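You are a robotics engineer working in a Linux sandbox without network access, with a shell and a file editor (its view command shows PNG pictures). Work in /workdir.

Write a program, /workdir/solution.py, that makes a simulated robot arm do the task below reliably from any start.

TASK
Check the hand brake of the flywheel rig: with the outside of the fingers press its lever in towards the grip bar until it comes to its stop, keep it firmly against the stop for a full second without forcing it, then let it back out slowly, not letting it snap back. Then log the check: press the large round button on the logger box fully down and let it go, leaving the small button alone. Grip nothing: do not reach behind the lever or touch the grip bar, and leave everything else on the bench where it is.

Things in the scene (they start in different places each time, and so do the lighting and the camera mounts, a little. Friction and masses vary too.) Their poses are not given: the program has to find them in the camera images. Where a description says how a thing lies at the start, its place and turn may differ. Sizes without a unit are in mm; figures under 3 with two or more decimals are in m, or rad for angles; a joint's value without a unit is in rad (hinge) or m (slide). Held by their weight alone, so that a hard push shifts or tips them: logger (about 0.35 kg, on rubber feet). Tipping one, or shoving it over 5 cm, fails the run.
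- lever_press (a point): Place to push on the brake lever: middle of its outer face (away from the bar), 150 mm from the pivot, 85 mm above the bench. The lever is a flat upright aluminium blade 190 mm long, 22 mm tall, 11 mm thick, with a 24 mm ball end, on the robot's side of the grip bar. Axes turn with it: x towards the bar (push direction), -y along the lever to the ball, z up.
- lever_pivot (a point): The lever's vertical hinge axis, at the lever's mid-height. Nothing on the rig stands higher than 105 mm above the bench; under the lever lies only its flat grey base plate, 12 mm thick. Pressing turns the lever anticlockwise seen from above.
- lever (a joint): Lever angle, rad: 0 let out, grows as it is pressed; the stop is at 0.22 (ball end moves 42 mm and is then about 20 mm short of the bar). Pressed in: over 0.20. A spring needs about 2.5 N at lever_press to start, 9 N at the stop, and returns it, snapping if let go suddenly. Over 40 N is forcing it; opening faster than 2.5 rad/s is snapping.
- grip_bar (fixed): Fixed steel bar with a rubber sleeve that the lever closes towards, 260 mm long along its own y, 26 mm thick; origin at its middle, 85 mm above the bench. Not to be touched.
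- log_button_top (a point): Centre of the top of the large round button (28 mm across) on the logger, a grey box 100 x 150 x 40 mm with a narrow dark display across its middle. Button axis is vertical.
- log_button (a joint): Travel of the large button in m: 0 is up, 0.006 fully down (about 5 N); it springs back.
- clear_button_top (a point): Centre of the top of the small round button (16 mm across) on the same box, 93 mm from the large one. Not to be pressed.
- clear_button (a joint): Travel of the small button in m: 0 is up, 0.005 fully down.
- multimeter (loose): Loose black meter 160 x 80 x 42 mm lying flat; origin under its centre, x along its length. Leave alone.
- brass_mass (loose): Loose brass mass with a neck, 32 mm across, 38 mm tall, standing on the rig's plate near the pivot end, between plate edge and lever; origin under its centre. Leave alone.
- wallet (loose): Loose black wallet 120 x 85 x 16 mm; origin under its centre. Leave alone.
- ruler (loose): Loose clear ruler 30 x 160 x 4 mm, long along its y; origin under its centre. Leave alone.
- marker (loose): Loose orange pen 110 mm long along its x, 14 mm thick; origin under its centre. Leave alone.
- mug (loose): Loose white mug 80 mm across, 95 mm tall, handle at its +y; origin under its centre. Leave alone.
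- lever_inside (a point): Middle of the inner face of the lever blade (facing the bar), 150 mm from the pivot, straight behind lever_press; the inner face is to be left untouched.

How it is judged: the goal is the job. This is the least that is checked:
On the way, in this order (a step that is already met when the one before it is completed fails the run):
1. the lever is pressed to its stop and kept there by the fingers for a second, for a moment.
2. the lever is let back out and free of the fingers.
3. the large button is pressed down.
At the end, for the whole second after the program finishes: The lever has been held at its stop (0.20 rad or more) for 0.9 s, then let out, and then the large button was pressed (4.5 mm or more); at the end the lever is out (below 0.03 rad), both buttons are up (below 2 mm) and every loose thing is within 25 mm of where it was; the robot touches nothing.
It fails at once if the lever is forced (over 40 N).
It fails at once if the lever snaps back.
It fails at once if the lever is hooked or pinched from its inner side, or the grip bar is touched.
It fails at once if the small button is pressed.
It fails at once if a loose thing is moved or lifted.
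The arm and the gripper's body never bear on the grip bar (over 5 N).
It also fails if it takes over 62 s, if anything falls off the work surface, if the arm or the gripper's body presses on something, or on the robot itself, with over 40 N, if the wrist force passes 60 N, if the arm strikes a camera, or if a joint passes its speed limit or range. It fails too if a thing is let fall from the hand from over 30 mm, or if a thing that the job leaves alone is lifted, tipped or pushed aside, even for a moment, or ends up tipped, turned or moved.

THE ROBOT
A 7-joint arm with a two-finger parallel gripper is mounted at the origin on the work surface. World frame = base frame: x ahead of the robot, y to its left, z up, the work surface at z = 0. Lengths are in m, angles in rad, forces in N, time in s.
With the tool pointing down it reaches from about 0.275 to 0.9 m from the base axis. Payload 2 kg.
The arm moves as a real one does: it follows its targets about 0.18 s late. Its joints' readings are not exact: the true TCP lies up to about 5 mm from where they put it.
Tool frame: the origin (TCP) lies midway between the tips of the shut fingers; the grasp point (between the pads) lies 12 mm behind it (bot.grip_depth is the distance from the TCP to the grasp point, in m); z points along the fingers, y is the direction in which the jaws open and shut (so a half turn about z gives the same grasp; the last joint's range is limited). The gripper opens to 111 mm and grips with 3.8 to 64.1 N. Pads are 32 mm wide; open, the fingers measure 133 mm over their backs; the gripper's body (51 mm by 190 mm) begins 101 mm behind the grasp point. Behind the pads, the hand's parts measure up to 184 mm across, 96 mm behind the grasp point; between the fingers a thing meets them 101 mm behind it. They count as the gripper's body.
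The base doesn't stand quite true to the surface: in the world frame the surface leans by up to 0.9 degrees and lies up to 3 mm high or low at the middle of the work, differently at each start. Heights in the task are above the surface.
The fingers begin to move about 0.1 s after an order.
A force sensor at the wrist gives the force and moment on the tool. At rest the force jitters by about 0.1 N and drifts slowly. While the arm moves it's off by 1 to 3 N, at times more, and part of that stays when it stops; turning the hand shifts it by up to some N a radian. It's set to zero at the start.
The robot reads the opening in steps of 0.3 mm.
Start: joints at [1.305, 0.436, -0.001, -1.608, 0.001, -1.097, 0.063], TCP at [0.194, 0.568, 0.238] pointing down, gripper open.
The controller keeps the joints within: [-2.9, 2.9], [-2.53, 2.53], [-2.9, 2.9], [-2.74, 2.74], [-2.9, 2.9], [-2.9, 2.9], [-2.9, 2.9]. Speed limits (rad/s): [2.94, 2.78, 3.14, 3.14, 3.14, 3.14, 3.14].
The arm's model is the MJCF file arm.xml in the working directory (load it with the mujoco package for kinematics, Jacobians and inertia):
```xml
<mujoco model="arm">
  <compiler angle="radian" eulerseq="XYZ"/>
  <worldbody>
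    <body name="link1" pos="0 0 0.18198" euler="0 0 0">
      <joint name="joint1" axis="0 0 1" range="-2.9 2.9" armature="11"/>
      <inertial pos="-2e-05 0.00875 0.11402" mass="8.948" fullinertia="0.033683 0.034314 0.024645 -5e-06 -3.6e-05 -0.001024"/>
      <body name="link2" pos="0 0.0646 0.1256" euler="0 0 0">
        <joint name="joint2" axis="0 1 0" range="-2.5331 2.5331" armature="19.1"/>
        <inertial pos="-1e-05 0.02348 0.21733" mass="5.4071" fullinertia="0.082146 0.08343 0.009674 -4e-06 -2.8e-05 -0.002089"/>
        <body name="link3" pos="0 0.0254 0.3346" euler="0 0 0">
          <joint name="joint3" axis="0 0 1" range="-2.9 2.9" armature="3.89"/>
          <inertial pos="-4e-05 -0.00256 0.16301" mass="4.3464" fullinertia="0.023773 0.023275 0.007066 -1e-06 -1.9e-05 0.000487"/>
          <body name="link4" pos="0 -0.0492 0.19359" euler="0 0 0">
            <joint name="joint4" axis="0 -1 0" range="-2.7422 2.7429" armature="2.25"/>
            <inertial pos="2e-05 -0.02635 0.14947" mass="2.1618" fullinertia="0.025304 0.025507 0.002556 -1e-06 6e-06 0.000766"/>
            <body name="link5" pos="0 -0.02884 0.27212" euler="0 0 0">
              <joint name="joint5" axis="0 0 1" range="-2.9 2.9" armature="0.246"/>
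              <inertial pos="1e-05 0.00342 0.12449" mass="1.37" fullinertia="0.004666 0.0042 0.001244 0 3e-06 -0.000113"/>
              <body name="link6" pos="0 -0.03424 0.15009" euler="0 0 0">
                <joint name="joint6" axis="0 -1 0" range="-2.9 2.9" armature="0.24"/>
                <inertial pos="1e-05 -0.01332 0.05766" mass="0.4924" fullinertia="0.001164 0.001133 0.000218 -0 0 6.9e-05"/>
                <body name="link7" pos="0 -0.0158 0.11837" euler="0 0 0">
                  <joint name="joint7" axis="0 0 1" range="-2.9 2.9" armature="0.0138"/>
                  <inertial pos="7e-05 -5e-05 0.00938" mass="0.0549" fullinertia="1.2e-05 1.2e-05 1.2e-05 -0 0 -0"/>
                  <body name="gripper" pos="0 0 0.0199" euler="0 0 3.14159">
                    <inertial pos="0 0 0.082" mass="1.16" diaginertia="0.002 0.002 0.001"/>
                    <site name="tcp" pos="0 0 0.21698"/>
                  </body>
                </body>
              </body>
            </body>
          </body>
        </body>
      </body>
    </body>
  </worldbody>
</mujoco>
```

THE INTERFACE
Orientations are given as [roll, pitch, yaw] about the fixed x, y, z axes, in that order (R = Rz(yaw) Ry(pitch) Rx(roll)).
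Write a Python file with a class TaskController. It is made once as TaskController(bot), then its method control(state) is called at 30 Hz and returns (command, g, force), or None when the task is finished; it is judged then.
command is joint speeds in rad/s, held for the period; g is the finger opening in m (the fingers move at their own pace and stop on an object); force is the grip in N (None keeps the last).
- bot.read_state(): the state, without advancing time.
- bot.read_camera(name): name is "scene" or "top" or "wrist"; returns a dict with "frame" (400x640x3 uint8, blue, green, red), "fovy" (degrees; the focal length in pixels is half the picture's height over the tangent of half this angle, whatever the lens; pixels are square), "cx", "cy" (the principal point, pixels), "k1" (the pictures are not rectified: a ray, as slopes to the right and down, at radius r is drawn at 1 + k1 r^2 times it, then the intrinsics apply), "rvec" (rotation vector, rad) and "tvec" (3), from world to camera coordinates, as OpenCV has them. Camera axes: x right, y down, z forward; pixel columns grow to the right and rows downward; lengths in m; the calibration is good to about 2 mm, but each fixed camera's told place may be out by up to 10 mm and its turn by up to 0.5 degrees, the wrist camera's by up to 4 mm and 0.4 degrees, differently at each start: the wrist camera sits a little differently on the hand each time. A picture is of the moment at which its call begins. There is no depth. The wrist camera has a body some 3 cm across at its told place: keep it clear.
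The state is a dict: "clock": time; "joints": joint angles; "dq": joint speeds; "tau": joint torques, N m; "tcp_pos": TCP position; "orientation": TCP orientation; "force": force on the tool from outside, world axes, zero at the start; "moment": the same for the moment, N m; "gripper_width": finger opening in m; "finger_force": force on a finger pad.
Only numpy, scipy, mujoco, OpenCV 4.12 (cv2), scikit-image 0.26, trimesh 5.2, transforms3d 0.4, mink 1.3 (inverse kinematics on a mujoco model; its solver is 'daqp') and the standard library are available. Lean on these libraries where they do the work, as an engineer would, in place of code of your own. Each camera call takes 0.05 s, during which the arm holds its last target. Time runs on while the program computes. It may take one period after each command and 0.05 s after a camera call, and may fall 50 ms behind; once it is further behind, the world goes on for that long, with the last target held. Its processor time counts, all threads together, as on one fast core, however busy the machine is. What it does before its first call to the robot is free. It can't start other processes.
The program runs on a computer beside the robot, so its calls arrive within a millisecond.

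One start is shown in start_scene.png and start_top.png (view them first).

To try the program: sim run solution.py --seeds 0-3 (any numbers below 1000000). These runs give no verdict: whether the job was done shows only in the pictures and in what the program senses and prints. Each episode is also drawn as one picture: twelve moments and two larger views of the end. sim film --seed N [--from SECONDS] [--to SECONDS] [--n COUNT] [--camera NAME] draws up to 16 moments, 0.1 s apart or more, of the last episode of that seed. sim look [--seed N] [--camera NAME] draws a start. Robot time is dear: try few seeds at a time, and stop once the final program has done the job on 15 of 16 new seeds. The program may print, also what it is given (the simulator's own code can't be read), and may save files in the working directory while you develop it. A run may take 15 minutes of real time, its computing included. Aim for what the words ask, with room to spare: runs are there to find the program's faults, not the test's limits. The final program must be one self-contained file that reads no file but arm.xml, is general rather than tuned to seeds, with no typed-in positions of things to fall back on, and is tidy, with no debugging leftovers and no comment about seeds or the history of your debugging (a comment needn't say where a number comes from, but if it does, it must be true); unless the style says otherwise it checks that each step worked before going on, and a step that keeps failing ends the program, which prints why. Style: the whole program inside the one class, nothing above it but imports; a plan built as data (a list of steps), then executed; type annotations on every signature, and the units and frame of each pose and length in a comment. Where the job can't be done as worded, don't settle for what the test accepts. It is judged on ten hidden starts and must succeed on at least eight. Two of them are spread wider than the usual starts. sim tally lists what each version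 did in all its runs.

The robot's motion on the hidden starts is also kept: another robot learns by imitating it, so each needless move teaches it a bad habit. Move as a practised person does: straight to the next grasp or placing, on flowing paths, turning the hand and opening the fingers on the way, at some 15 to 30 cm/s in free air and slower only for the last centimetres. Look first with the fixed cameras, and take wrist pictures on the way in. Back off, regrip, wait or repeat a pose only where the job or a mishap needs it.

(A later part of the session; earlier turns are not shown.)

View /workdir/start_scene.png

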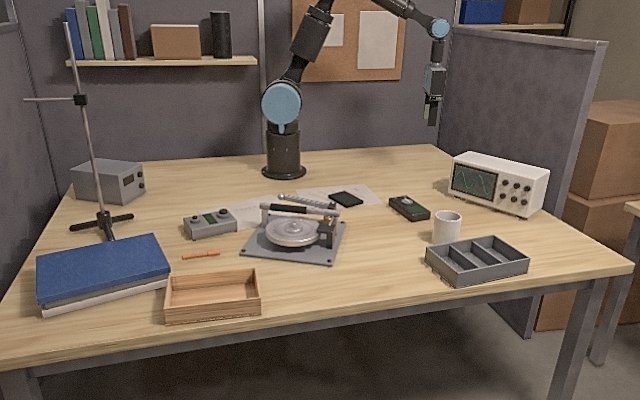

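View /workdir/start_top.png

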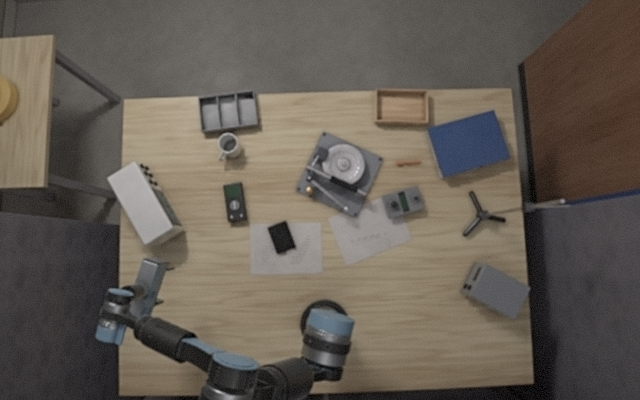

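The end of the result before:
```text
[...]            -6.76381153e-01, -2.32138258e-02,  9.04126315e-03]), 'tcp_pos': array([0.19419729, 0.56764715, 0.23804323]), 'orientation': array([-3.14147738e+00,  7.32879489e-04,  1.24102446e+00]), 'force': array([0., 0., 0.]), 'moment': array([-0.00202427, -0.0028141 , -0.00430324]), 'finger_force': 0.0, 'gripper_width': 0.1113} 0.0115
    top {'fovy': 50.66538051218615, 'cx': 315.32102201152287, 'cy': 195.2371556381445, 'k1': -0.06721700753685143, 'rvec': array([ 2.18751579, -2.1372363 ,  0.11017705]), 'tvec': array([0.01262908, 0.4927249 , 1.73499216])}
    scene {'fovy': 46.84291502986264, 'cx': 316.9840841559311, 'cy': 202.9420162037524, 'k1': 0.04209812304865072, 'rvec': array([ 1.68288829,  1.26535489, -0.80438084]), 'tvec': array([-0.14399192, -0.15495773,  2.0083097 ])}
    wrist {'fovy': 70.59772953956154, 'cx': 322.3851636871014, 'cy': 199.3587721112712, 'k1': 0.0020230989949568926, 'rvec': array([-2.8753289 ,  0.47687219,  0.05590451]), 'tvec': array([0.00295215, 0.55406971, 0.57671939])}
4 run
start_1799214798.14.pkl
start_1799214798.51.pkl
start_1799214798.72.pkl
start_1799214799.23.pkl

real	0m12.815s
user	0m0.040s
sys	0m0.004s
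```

```bash
cd /workdir; cat > dev/u.py <<'E'
import numpy as np, cv2, pickle, glob
from scipy.spatial.transform import Rotation as Rot
def K(c):
    f=200/np.tan(np.radians(c['fovy'])/2); return f
def proj(c,P):
    R=Rot.from_rotvec(c['rvec']).as_matrix(); p=np.asarray(P)@R.T+c['tvec']
    s=p[...,:2]/p[...,2:]; s=s*(1+c['k1']*(s**2).sum(-1,keepdims=True))
    return s*K(c)+[c['cx'],c['cy']]
def ray(c,uv):
    R=Rot.from_rotvec(c['rvec']).as_matrix(); d=(np.asarray(uv,float)-[c['cx'],c['cy']])/K(c); s=d.copy()
    for _ in range(8): s=d/(1+c['k1']*(s**2).sum(-1,keepdims=True))
    v=np.concatenate([s,np.ones_like(s[...,:1])],-1)@R
    return -R.T@c['tvec'],v
def back(c,uv,z):
    o,v=ray(c,uv); return o+v*((z-o[2])/v[...,2:])
def ortho(c,cx,cy,half,res,z,yaw=0):
    g=np.arange(-half,half,res); a,b=np.meshgrid(-g,-g,indexing='ij')
    X=cx+a*np.cos(yaw)-b*np.sin(yaw);Y=cy+a*np.sin(yaw)+b*np.cos(yaw)
    uv=proj(c,np.stack([X,Y,X*0+z],-1)).astype(np.float32)
    return cv2.remap(c['frame'],uv[...,0],uv[...,1],cv2.INTER_CUBIC)
E
cd dev; python -c "
from u import *
out=[]
for f in sorted(glob.glob('d/start*')):
  d=pickle.load(open(f,'rb'))
  st=d['state']; Rt=Rot.from_euler('xyz',st['orientation']).as_matrix()
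  for n in ('top','scene','wrist'):
    c=d[n];R=Rot.from_rotvec(c['rvec']).as_matrix();o=-R.T@c['tvec'];print(n,o)
  print(Rt.T@(o-st['tcp_pos']),'\n',(Rt.T@R.T).round(3))
  out.append(ortho(d['top'],.55,0,.45,.001,0.02))
cv2.imwrite('../m0.png',np.vstack([np.hstack(out[:2]),np.hstack(out[2:])]))
"
```

View /workdir/m0.png

```text
top [0.30179704 0.01020677 1.77818714]
scene [ 1.85048287 -0.38647605  0.71021323]
wrist [0.2140578  0.63574684 0.4354451 ]
[ 0.07071691 -0.00328494 -0.19745336] 
 [[ 0.001 -0.974 -0.227]
 [ 1.     0.001 -0.   ]
 [ 0.001 -0.227  0.974]]
top [0.32198524 0.02054598 1.77635751]
scene [ 1.85552633 -0.40024722  0.65352595]
wrist [0.21393737 0.63540168 0.43554781]
[ 0.07071318 -0.00328569 -0.19745013] 
 [[ 0.001 -0.974 -0.227]
 [ 1.     0.001 -0.   ]
 [ 0.001 -0.227  0.974]]
top [0.30999033 0.01507031 1.78447469]
scene [ 1.85798058 -0.37471476  0.69058753]
wrist [0.21395534 0.63540365 0.43555316]
[ 0.07071197 -0.00327377 -0.19744678] 
 [[ 0.001 -0.974 -0.227]
 [ 1.     0.001 -0.   ]
 [ 0.001 -0.227  0.974]]
top [ 0.32372693 -0.00735671  1.75818478]
scene [ 1.84257134 -0.38422976  0.7097563 ]
wrist [0.213946   0.63540367 0.43555338]
[ 0.07071367 -0.00328808 -0.1974463 ] 
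 [[ 0.001 -0.974 -0.227]
 [ 1.     0.001 -0.   ]
 [ 0.001 -0.227  0.974]]
```

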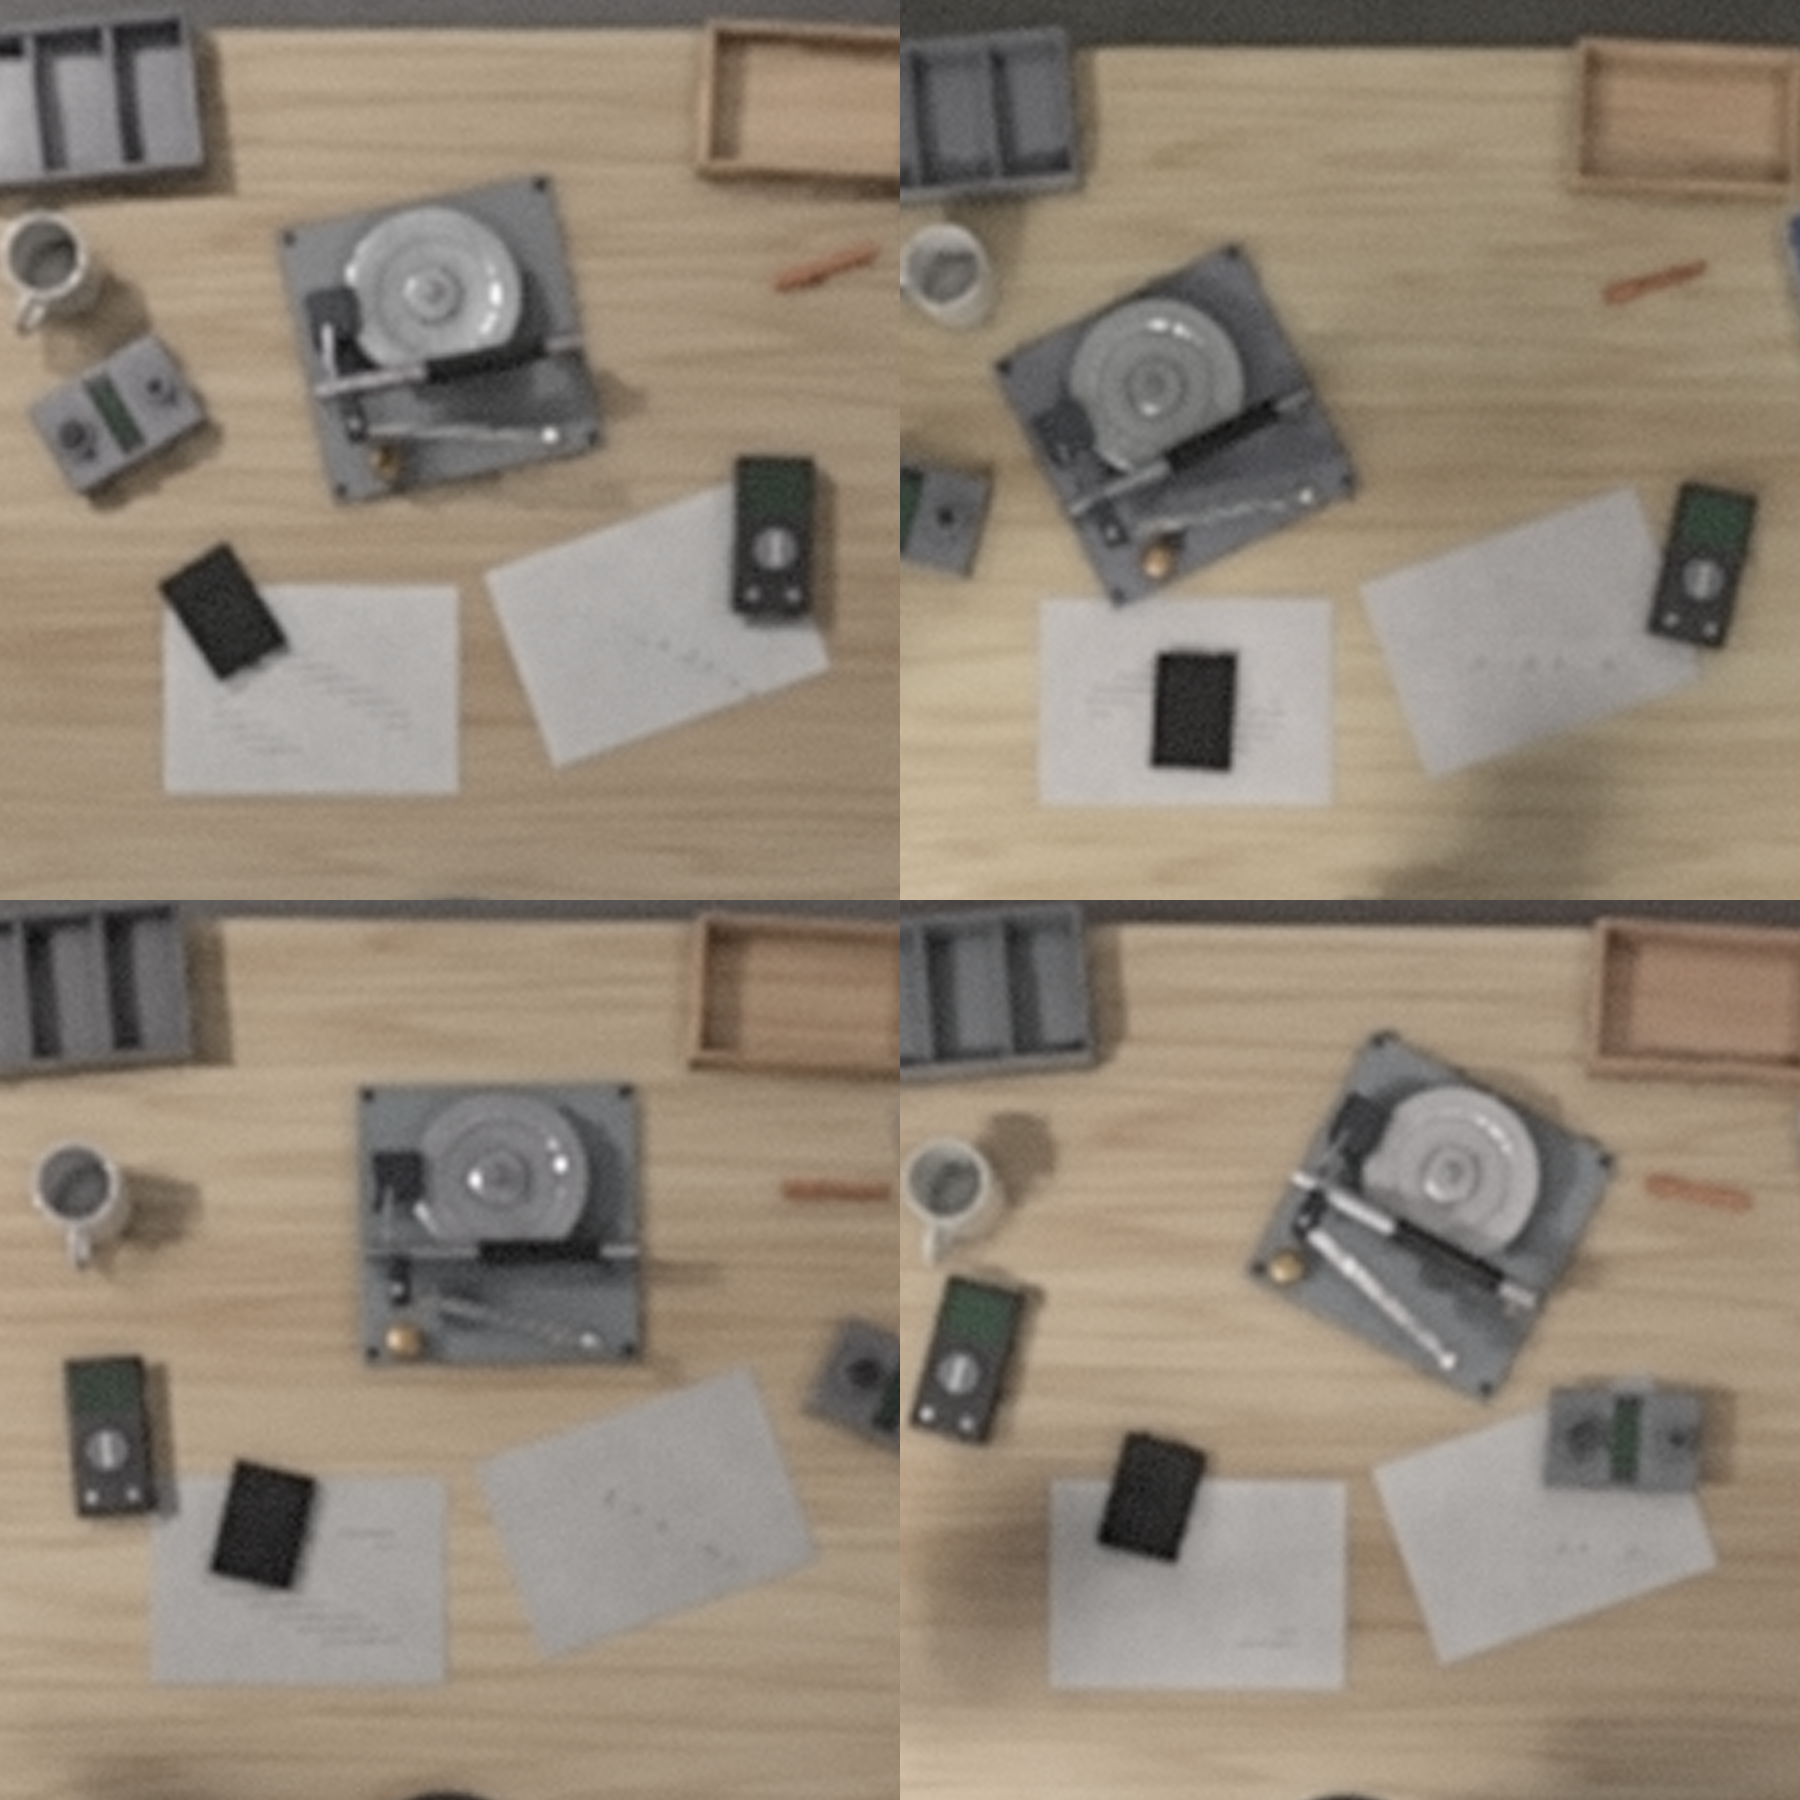

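```bash
cd /workdir; cat > dev/survey.py <<'E'
import pickle, time, numpy as np, mujoco, mink
from scipy.spatial.transform import Rotation as Rot
class TaskController:
    def __init__(s, bot):
        s.bot=bot; s.m=mujoco.MjModel.from_xml_path('arm.xml'); s.c=mink.Configuration(s.m)
        s.t=mink.FrameTask('tcp','site',1.,1.); s.p=mink.PostureTask(s.m,np.array([0,0,.02,0,.02,0,0])); s.p.set_target(np.zeros(7))
        s.g=None; s.pics=[]; s.log=[]
    def go(s,p,yaw,T):
        p0,y0=s.pos,s.yaw; n=int(T*30)
        for i in range(1,n+1):
            u=i/n; u=u**3*(10-15*u+6*u*u); s.pos=p0+(np.array(p)-p0)*u; s.yaw=y0+(yaw-y0)*u
            s.t.set_target(mink.SE3.from_rotation_and_translation(mink.SO3.from_rpy_radians(np.pi,0,s.yaw),s.pos))
            q=s.c.q.copy()
            for _ in range(2): s.c.integrate_inplace(mink.solve_ik(s.c,[s.t,s.p],1/30,'daqp',1e-6),1/30)
            yield (s.c.q-q)*30
            if i==n//2: s.snap()
        for _ in range(14): yield np.zeros(7)
        s.snap()
    def snap(s):
        st=s.bot.read_state(); s.pics.append(dict(state=st,wrist=s.bot.read_camera('wrist')))
    def run(s):
        s.c.update(s.st['joints']); s.pos=s.st['tcp_pos']; s.yaw=s.st['orientation'][2]
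        for p,y,T in [((.56,.34,.2),1.57,2),((.56,.34,.12),0.5,1.5),((.54,-.03,.22),1.57,2),((.53,-.03,.14),1.57,1),((.66,0,.16),0.2,2),((.58,.08,.14),0.2,1.2),((.72,-.1,.2),1.0,1.5),((.45,-.05,.16),0.0,2)]:
            yield from s.go(p,y,T)
            print(s.st['clock'],s.st['tcp_pos']-s.pos,s.st['force'],s.st['joints']-s.c.q)
        s.sc=s.bot.read_camera('scene')
        pickle.dump((s.pics,s.log,s.sc),open('dev/d/survey.pkl','wb'))
    def control(s, st):
        s.st=st
        if s.g is None: s.g=s.run()
        v=next(s.g,None)
        s.log.append((st,s.c.q.copy(),s.pos.copy()))
        return None if v is None else (v,0.,30.)
E
time sim run dev/survey.py --seeds 3; cd dev; python -c "
from u import *
pics,log,sc=pickle.load(open('d/survey.pkl','rb'))
a=[p['wrist']['frame'] for p in pics]
a=a[1::2]+[a[4]]
cv2.imwrite('../m0.png',np.vstack([np.hstack(a[r*3:r*3+3]) for r in range(3)]))
"
```

View /workdir/m0.png

```text
seed 3: ran (19.08 s)
  peaks (forces smoothed over 0.04 s; joint_speed as a share of its limit): {'wrist_N': 1.31, 'joint_speed': 0.46}
  printed:
    2.5167 [-0.00026554  0.00052338  0.00076736] [-0.48073805  0.03669205 -0.21006389] [ 1.22834295e-03 -1.28560130e-03 -1.51437532e-05 -2.80593107e-04
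     -6.78707749e-04  9.94163348e-05  1.52970986e-05]
    4.5833 [0.00020586 0.00013207 0.00059781] [ 0.08007926 -0.60919122  0.03198923] [ 3.68731819e-05 -7.86667592e-04  4.49900628e-06  2.33265411e-04
     -1.24038353e-04 -1.42769246e-04 -1.51972100e-04]
    7.15 [9.50629379e-06 4.18120204e-04 1.65506914e-04] [-0.27352426  0.1306982  -0.34595479] [ 8.03755099e-04 -4.43127048e-04 -3.70376251e-05 -2.09768136e-04
      1.39455096e-05  2.07190640e-04  9.46019012e-05]
    8.7167 [ 3.40456769e-04 -9.65314015e-05  7.49171226e-04] [-0.46466676  0.14691325 -0.30027984] [-1.71666144e-04 -1.25758436e-03 -2.02960865e-05  2.67800485e-04
      1.62277429e-06 -9.95093945e-05 -4.20690757e-05]
    11.2833 [ 6.77099721e-05 -2.01596030e-05  5.66631804e-04] [ 0.14102498 -0.87122396 -0.35554101] [-5.63813683e-05 -9.60834864e-04  7.56095254e-06 -1.81387054e-04
      2.79634205e-05  9.10531867e-05 -5.05162651e-05]
    13.05 [ 0.00033543 -0.00059326  0.00023619] [ 0.23637723 -0.88519153 -0.20056118] [-9.70310208e-04 -1.95521276e-04 -2.13145897e-05  3.42806064e-04
     -2.52950881e-04 -1.84778953e-05 -3.73811498e-06]
    15.1167 [3.69395825e-05 5.83178896e-04 8.70471626e-04] [ 0.13382215 -0.16414115 -0.18712396] [ 9.81602227e-04 -1.45936593e-03 -7.84452625e-05 -5.28151460e-04
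     -2.40351736e-04  1.93879261e-04  1.40302011e-04]
    17.6833 [ 1.83219683e-04 -2.04746461e-04  9.44719762e-05] [ 0.26469928 -0.92776677 -0.01791773] [-1.46788809e-04  4.10320528e-05 -1.38368418e-04  3.28711455e-04
     -2.69870703e-04 -1.99069176e-05 -5.42769356e-05]
seed 3 drawn, picture: /workdir/pics/film_5_3.png
1 run

real	0m16.896s
user	0m0.046s
sys	0m0.009s
```

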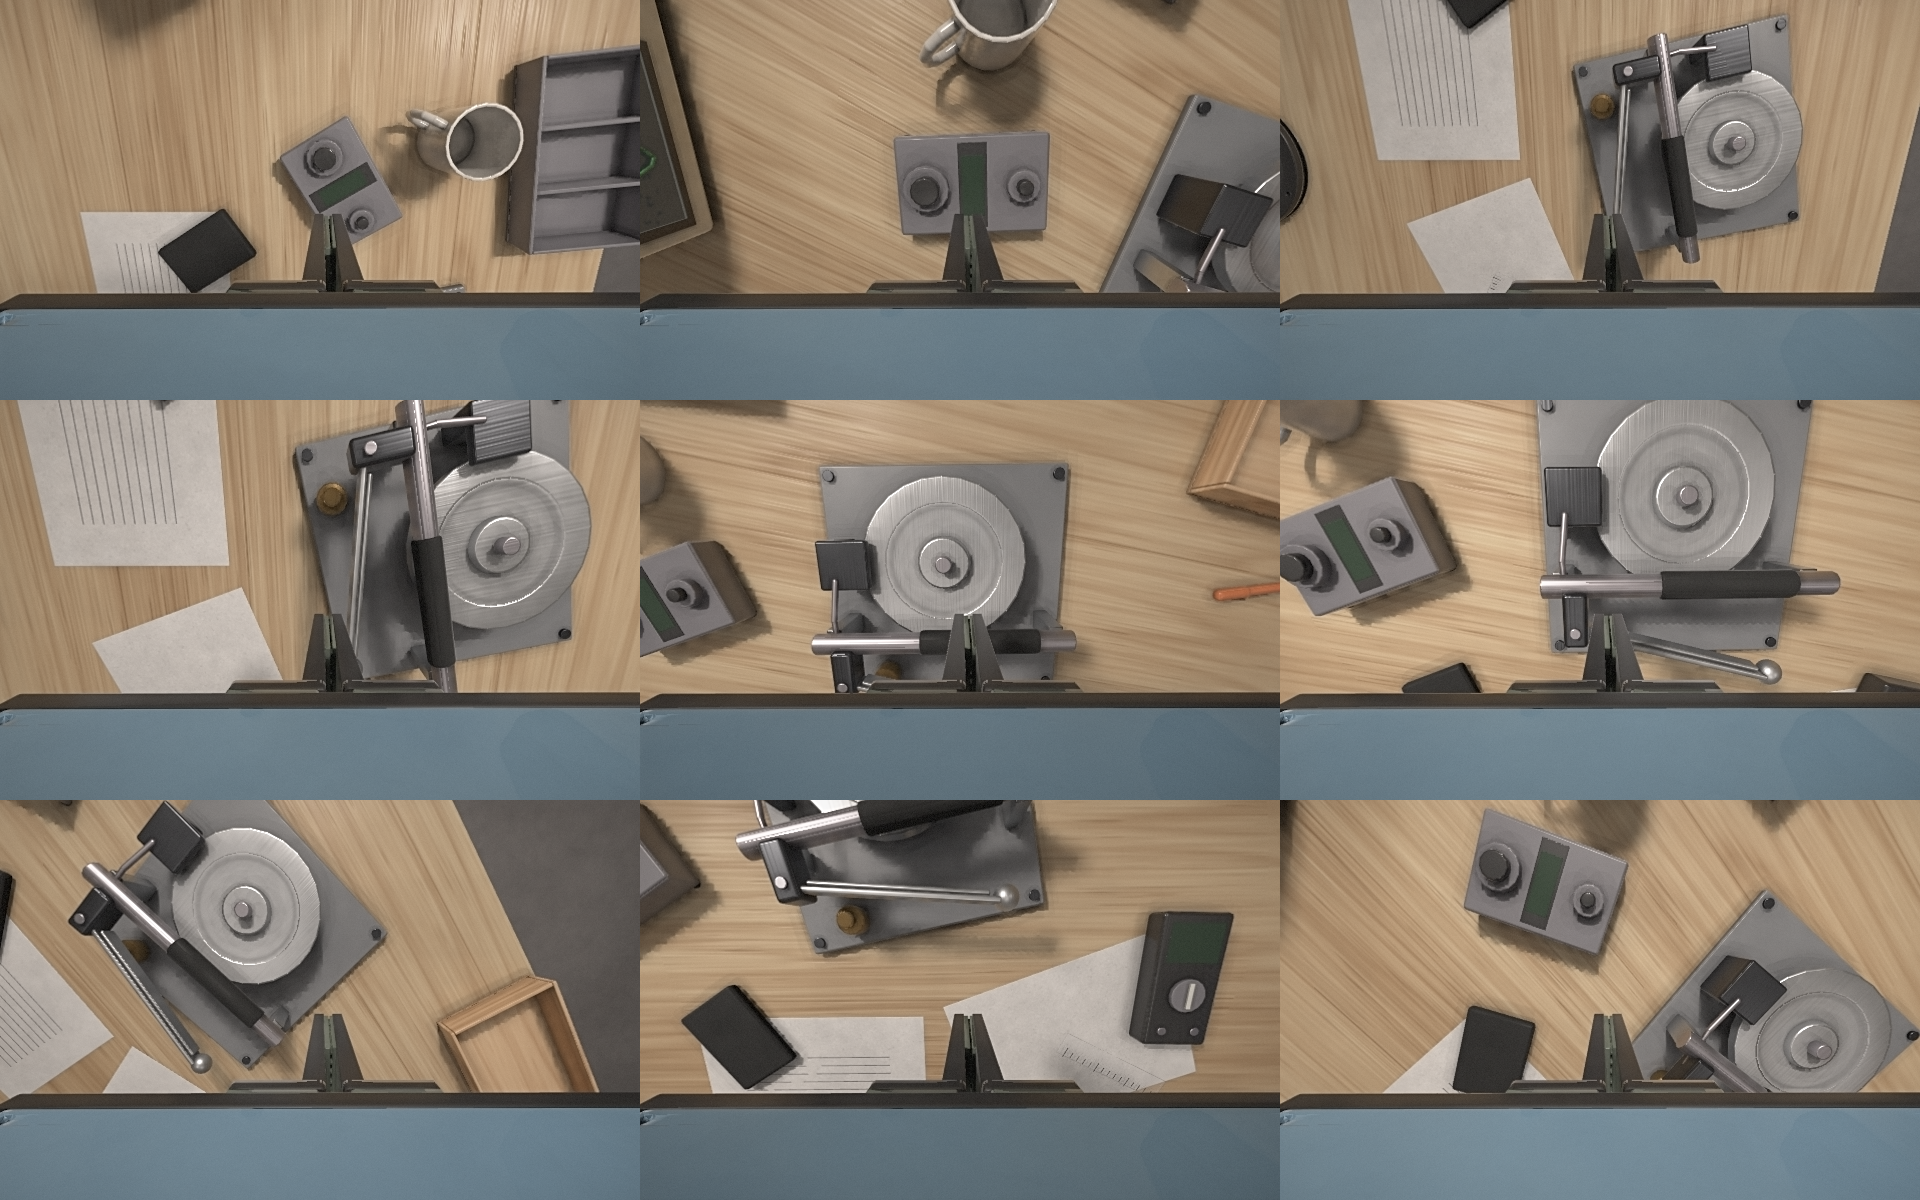

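```bash
cd /workdir/dev; cat > tri.py <<'E'
from u import *
pics,log,sc=pickle.load(open('d/survey.pkl','rb'))
a=[p['wrist'] for p in pics]; a=a[1::2]+[a[4]]
def tri(pts):
    A=np.zeros((3,3));b=np.zeros(3);cs=[]
    for x,y in pts:
        c=a[int(y//400)*3+int(x//640)];uv=(x%640,y%400);o,v=ray(c,uv);v/=np.linalg.norm(v);M=np.eye(3)-np.outer(v,v);A+=M;b+=M@o;cs.append((c,uv))
    P=np.linalg.solve(A,b);return P,max(np.linalg.norm(proj(c,P)-uv) for c,uv in cs)
F=dict(pin=[(1629,70),(371,447),(1575,633),(76,918),(782,882),(843,687)],
ball=[(1769,671),(201,1062),(1006,894)],
bNL=[(1583,71),(306,455),(1560,644),(820,943)],
bNR=[(1770,642),(246,1060),(1034,895)],
bFL=[(1780,23),(828,476),(1203,107),(1768,902)],
bFR=[(1793,215),(565,633),(1059,473),(377,933),(1913,1035)],
hub=[(1738,143),(511,546),(943,564),(1689,494),(243,910),(1823,1051)],
big=[(322,156),(923,189),(1492,863)],small=[(360,222),(1025,187),(1382,532),(1587,899),(677,594)])
R={k:tri(v) for k,v in F.items()}
for k,v in R.items(): print(k,v[0].round(4),round(v[1],1))
B=np.array([R[k][0] for k in('bNL','bNR','bFL','bFR')]);C=B.mean(0);d=(B[2]+B[3]-B[0]-B[1]);yaw=np.arctan2(d[1],d[0]);print(C,yaw)
Rz=Rot.from_euler('z',yaw).as_matrix()
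for k,v in R.items(): print(k,((v[0]-[C[0],C[1],0])@Rz).round(4))
def grid(im):
    im=im.copy()
    for i in range(0,im.shape[0],40):
        for j in range(0,im.shape[1],40): cv2.circle(im,(j,i),1,(0,0,255),-1)
    return im
o=[grid(ortho(a[i],C[0],C[1],.16,.0005,z,yaw)) for i,z in[(2,.012),(4,.012),(2,.085),(5,.085),(6,.085),(4,.05)]]
cv2.imwrite('../m0.png',np.vstack([np.hstack(o[:3]),np.hstack(o[3:])]))
L=(R['big'][0]+R['small'][0])/2;d=R['big'][0]-R['small'][0];ly=np.arctan2(d[1],d[0])-np.pi/2;print(L,ly,np.linalg.norm(d))
o=[grid(ortho(a[i],L[0],L[1],.1,.00025,z,ly)) for i,z in[(1,.04),(8,.04)]]
cv2.imwrite('../m1.png',np.hstack(o))
E
python tri.py
```

View /workdir/m0.png

View /workdir/m1.png

View /workdir/pics/film_5_3.png

```text
pin [0.5626 0.1028 0.1102] 3.1
ball [ 0.5551 -0.0854  0.0897] 0.6
bNL [0.5104 0.1213 0.016 ] 0.8
bNR [ 0.5637 -0.1293  0.0142] 0.5
bFL [0.7602 0.1769 0.0197] 0.7
bFR [ 0.8159 -0.0753  0.0182] 1.5
hub [0.6966 0.03   0.0781] 1.4
big [0.5577 0.3856 0.0604] 1.6
small [0.6061 0.3036 0.0608] 2.7
[0.66253383 0.02339533 0.01701048] 0.21492068769152292
pin [-0.0807  0.0988  0.1102]
ball [-0.1281 -0.0834  0.0897]
bNL [-0.1278  0.1281  0.016 ]
bNR [-0.1291 -0.1281  0.0142]
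bFL [0.1282 0.1291 0.0197]
bFR [ 0.1287 -0.1291  0.0182]
hub [ 0.0346 -0.0009  0.0781]
big [-0.0252  0.3763  0.0604]
small [0.0046 0.2858 0.0608]
[0.58187754 0.34463113 0.06061254] 0.5332421209774303 0.09522002817935116
```

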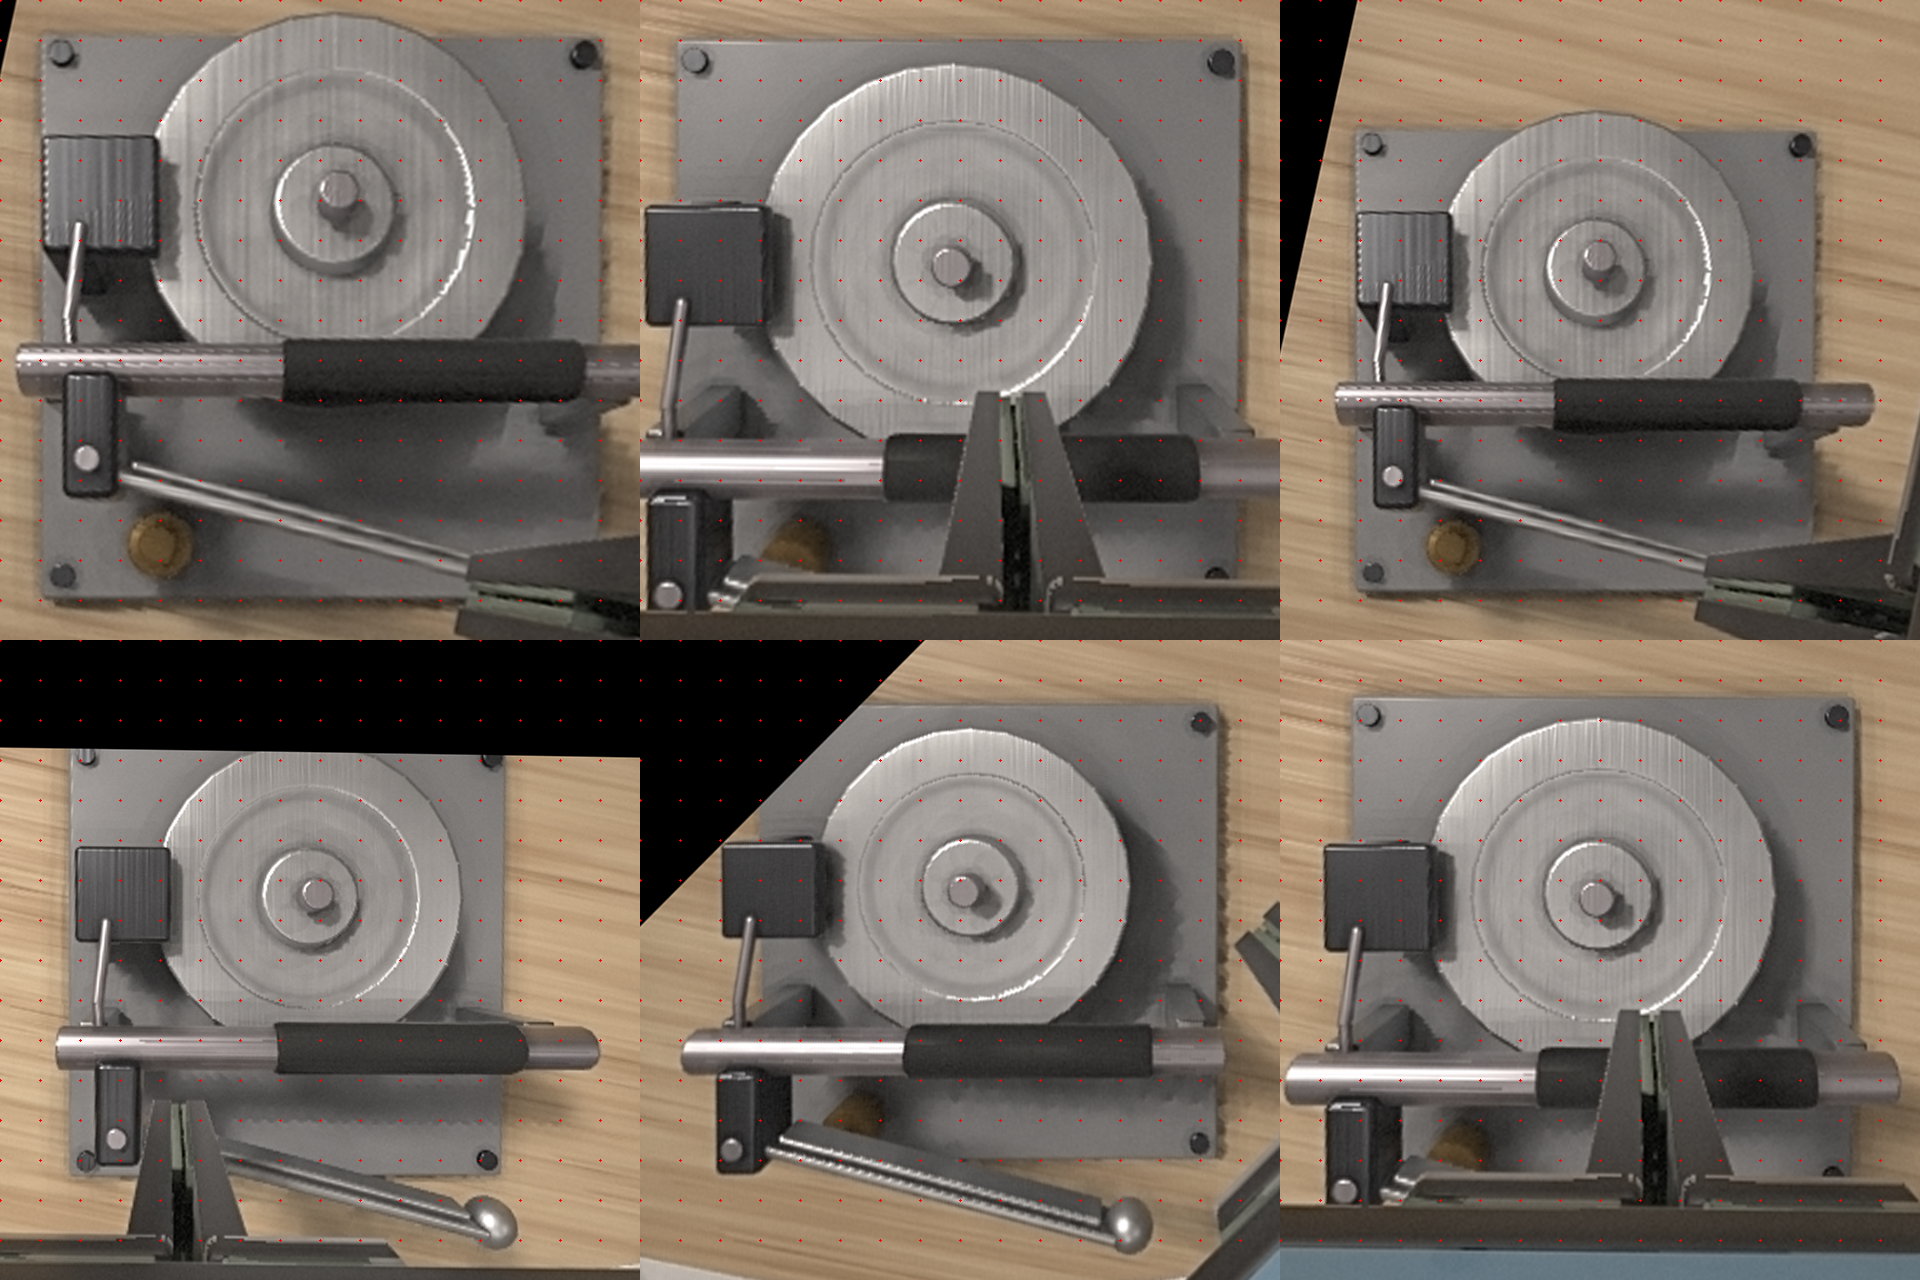

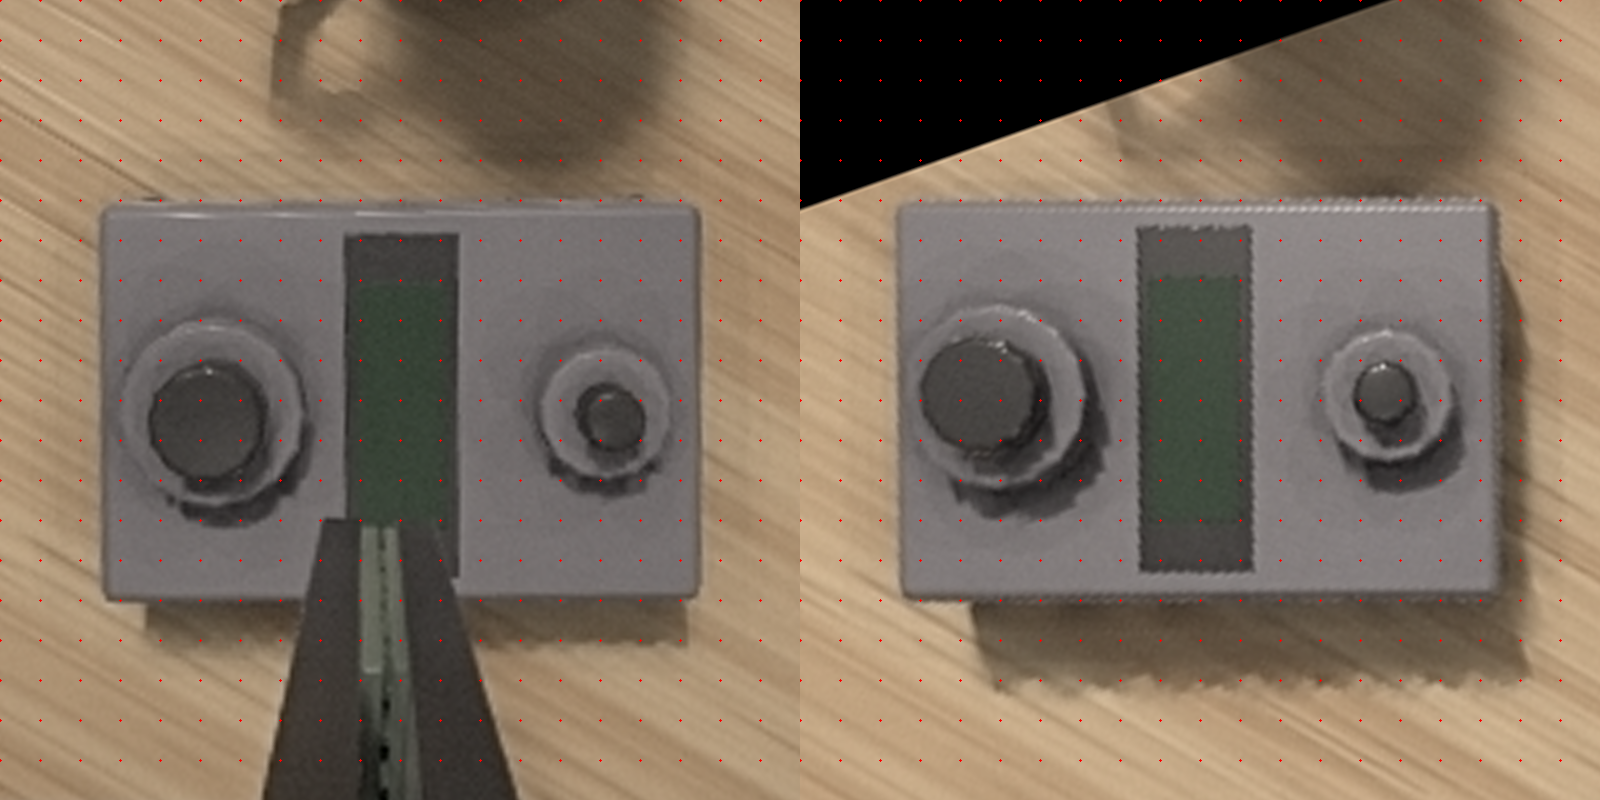

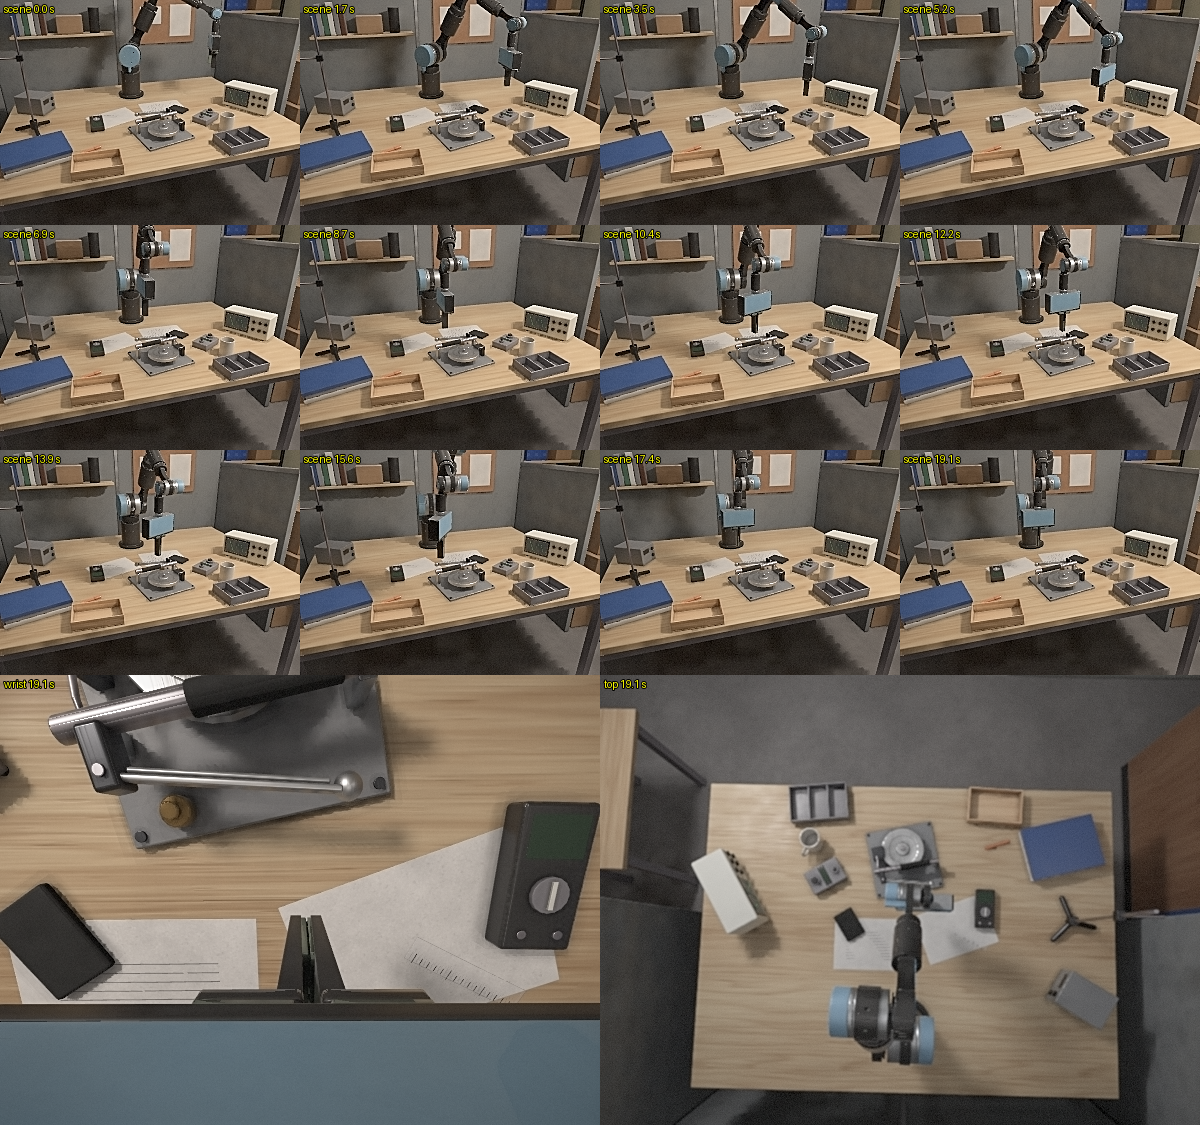

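```bash
cd /workdir; mkdir -p dev/top; for i in $(seq 0 23); do cp pics/look_$((i+5)).png dev/top/$i.png; done; for s in $(seq 24 119); do f=$(sim look --seed $s --camera top | awk '{print $2}'); mv $f dev/top/$s.png; done; ls dev/top | wc -l
cd dev; python -c "
from u import *
pics,log,sc=pickle.load(open('d/survey.pkl','rb'))
for st,q,p in log[0:80:2]: print(round(st['clock'],3),p.round(4),st['tcp_pos'].round(4),st['force'].round(2))
for p in pics[:4]:
  st=p['state'];c=p['wrist'];Rt=Rot.from_euler('xyz',st['orientation']).as_matrix();R=Rot.from_rotvec(c['rvec']).as_matrix();o=-R.T@c['tvec'];print(Rt.T@(o-st['tcp_pos']),st['gripper_width'])
d=pickle.load(open(sorted(glob.glob('d/start*'))[-1],'rb'))
print(back(d['scene'],(103,228),0.01),back(d['scene'],(543,170),0.15))
"
```

```text
120
0.0 [0.1942 0.5676 0.238 ] [0.1942 0.5676 0.238 ] [0. 0. 0.]
0.067 [0.1946 0.5674 0.238 ] [0.1942 0.5677 0.238 ] [-0.02 -0.04  0.02]
0.133 [0.1961 0.5665 0.2378] [0.1942 0.5676 0.238 ] [-0.02 -0.03 -0.05]
0.2 [0.199  0.5646 0.2375] [0.1943 0.5676 0.2381] [-0.13 -0.12  0.24]
0.267 [0.2039 0.5616 0.237 ] [0.195  0.5676 0.238 ] [-0.49  0.45 -0.07]
0.333 [0.211  0.5572 0.2363] [0.1965 0.5667 0.2379] [-0.78  0.4  -0.02]
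0.4 [0.2204 0.5514 0.2353] [0.1995 0.5646 0.2375] [-0.7   0.45 -0.21]
0.467 [0.2321 0.5441 0.2341] [0.2046 0.5613 0.237 ] [-0.9  -0.5  -0.03]
0.533 [0.246  0.5354 0.2327] [0.2119 0.5568 0.2364] [-0.95  0.09  0.21]
0.6 [0.2622 0.5253 0.231 ] [0.2213 0.551  0.2356] [-0.92  1.1   0.56]
0.667 [0.2802 0.5141 0.2291] [0.2329 0.5439 0.2345] [-0.54  0.88  0.09]
0.733 [0.2999 0.5018 0.227 ] [0.2467 0.5355 0.2331] [-0.98  1.03 -0.06]
0.8 [0.321  0.4887 0.2249] [0.2627 0.5257 0.2316] [-0.99  0.93 -1.37]
0.867 [0.343  0.475  0.2226] [0.2805 0.5148 0.2298] [ 0.47  1.57 -0.73]
0.933 [0.3657 0.4609 0.2202] [0.3    0.5028 0.2282] [-0.76  0.08  0.06]
1.0 [0.3885 0.4467 0.2178] [0.3209 0.4901 0.2269] [-0.57  0.84 -0.45]
1.117 [0.4112 0.4326 0.2155] [0.3574 0.4664 0.2232] [ 2.01 -0.36 -1.2 ]
1.183 [0.4332 0.4189 0.2132] [0.3739 0.4553 0.2211] [-0.07 -0.49 -0.74]
1.25 [0.4543 0.4058 0.211 ] [0.3913 0.4446 0.2193] [-1.12  0.06  0.56]
1.317 [0.474  0.3935 0.2089] [0.4111 0.4328 0.2176] [-0.72  0.35  0.37]
1.383 [0.492  0.3823 0.2071] [0.4322 0.4203 0.2155] [-0.81  0.01  0.77]
1.45 [0.5082 0.3723 0.2054] [0.4531 0.4074 0.2132] [ 1.48 -0.48  0.2 ]
1.517 [0.5221 0.3636 0.2039] [0.4727 0.3947 0.211 ] [-0.56 -0.77 -0.97]
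1.583 [0.5338 0.3563 0.2027] [0.4907 0.3831 0.2089] [-0.55 -0.89  0.52]
1.65 [0.5432 0.3505 0.2017] [0.5068 0.3728 0.207 ] [-0.52 -0.25  0.38]
1.717 [0.5503 0.3461 0.201 ] [0.5208 0.3637 0.2053] [ 1.36 -0.59  0.85]
1.783 [0.5552 0.343  0.2005] [0.5326 0.3561 0.2039] [ 0.57 -0.3  -0.38]
1.85 [0.5581 0.3412 0.2002] [0.542  0.35   0.2028] [ 0.18 -1.21 -0.03]
1.917 [0.5596 0.3403 0.2   ] [0.5492 0.3454 0.2019] [ 0.65 -0.84 -0.84]
1.983 [0.56 0.34 0.2 ] [0.5542 0.3423 0.2014] [ 0.56 -0.43 -0.14]
2.05 [0.56 0.34 0.2 ] [0.5571 0.3408 0.201 ] [-0.28 -0.05 -0.2 ]
2.117 [0.56 0.34 0.2 ] [0.5586 0.3404 0.2009] [-0.32 -0.15 -0.08]
2.183 [0.56 0.34 0.2 ] [0.5591 0.3405 0.2009] [-0.29 -0.02 -0.29]
2.25 [0.56 0.34 0.2 ] [0.5593 0.3406 0.201 ] [-0.34  0.2  -0.19]
2.317 [0.56 0.34 0.2 ] [0.5594 0.3407 0.201 ] [-0.32  0.14 -0.2 ]
2.383 [0.56 0.34 0.2 ] [0.5595 0.3408 0.201 ] [-0.51  0.32 -0.15]
2.45 [0.56 0.34 0.2 ] [0.5596 0.3407 0.2009] [-0.42  0.08 -0.2 ]
2.517 [0.56 0.34 0.2 ] [0.5597 0.3405 0.2008] [-0.48  0.04 -0.21]
2.633 [0.56   0.34   0.1998] [0.5599 0.3403 0.2006] [-0.21  0.17 -0.32]
2.7 [0.56   0.34   0.1991] [0.56   0.3402 0.2005] [-0.42  0.21 -0.35]
[ 0.07070959 -0.00328424 -0.19744072] 0.00035
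[ 0.07072042 -0.00328976 -0.19744163] 0.00035
[ 0.07071544 -0.00328724 -0.19745218] 0.00035
[ 0.07070828 -0.00328633 -0.19744447] 0.00035
[ 0.35488697 -0.66081196  0.01      ] [0.56038409 0.84644289 0.15      ]
```

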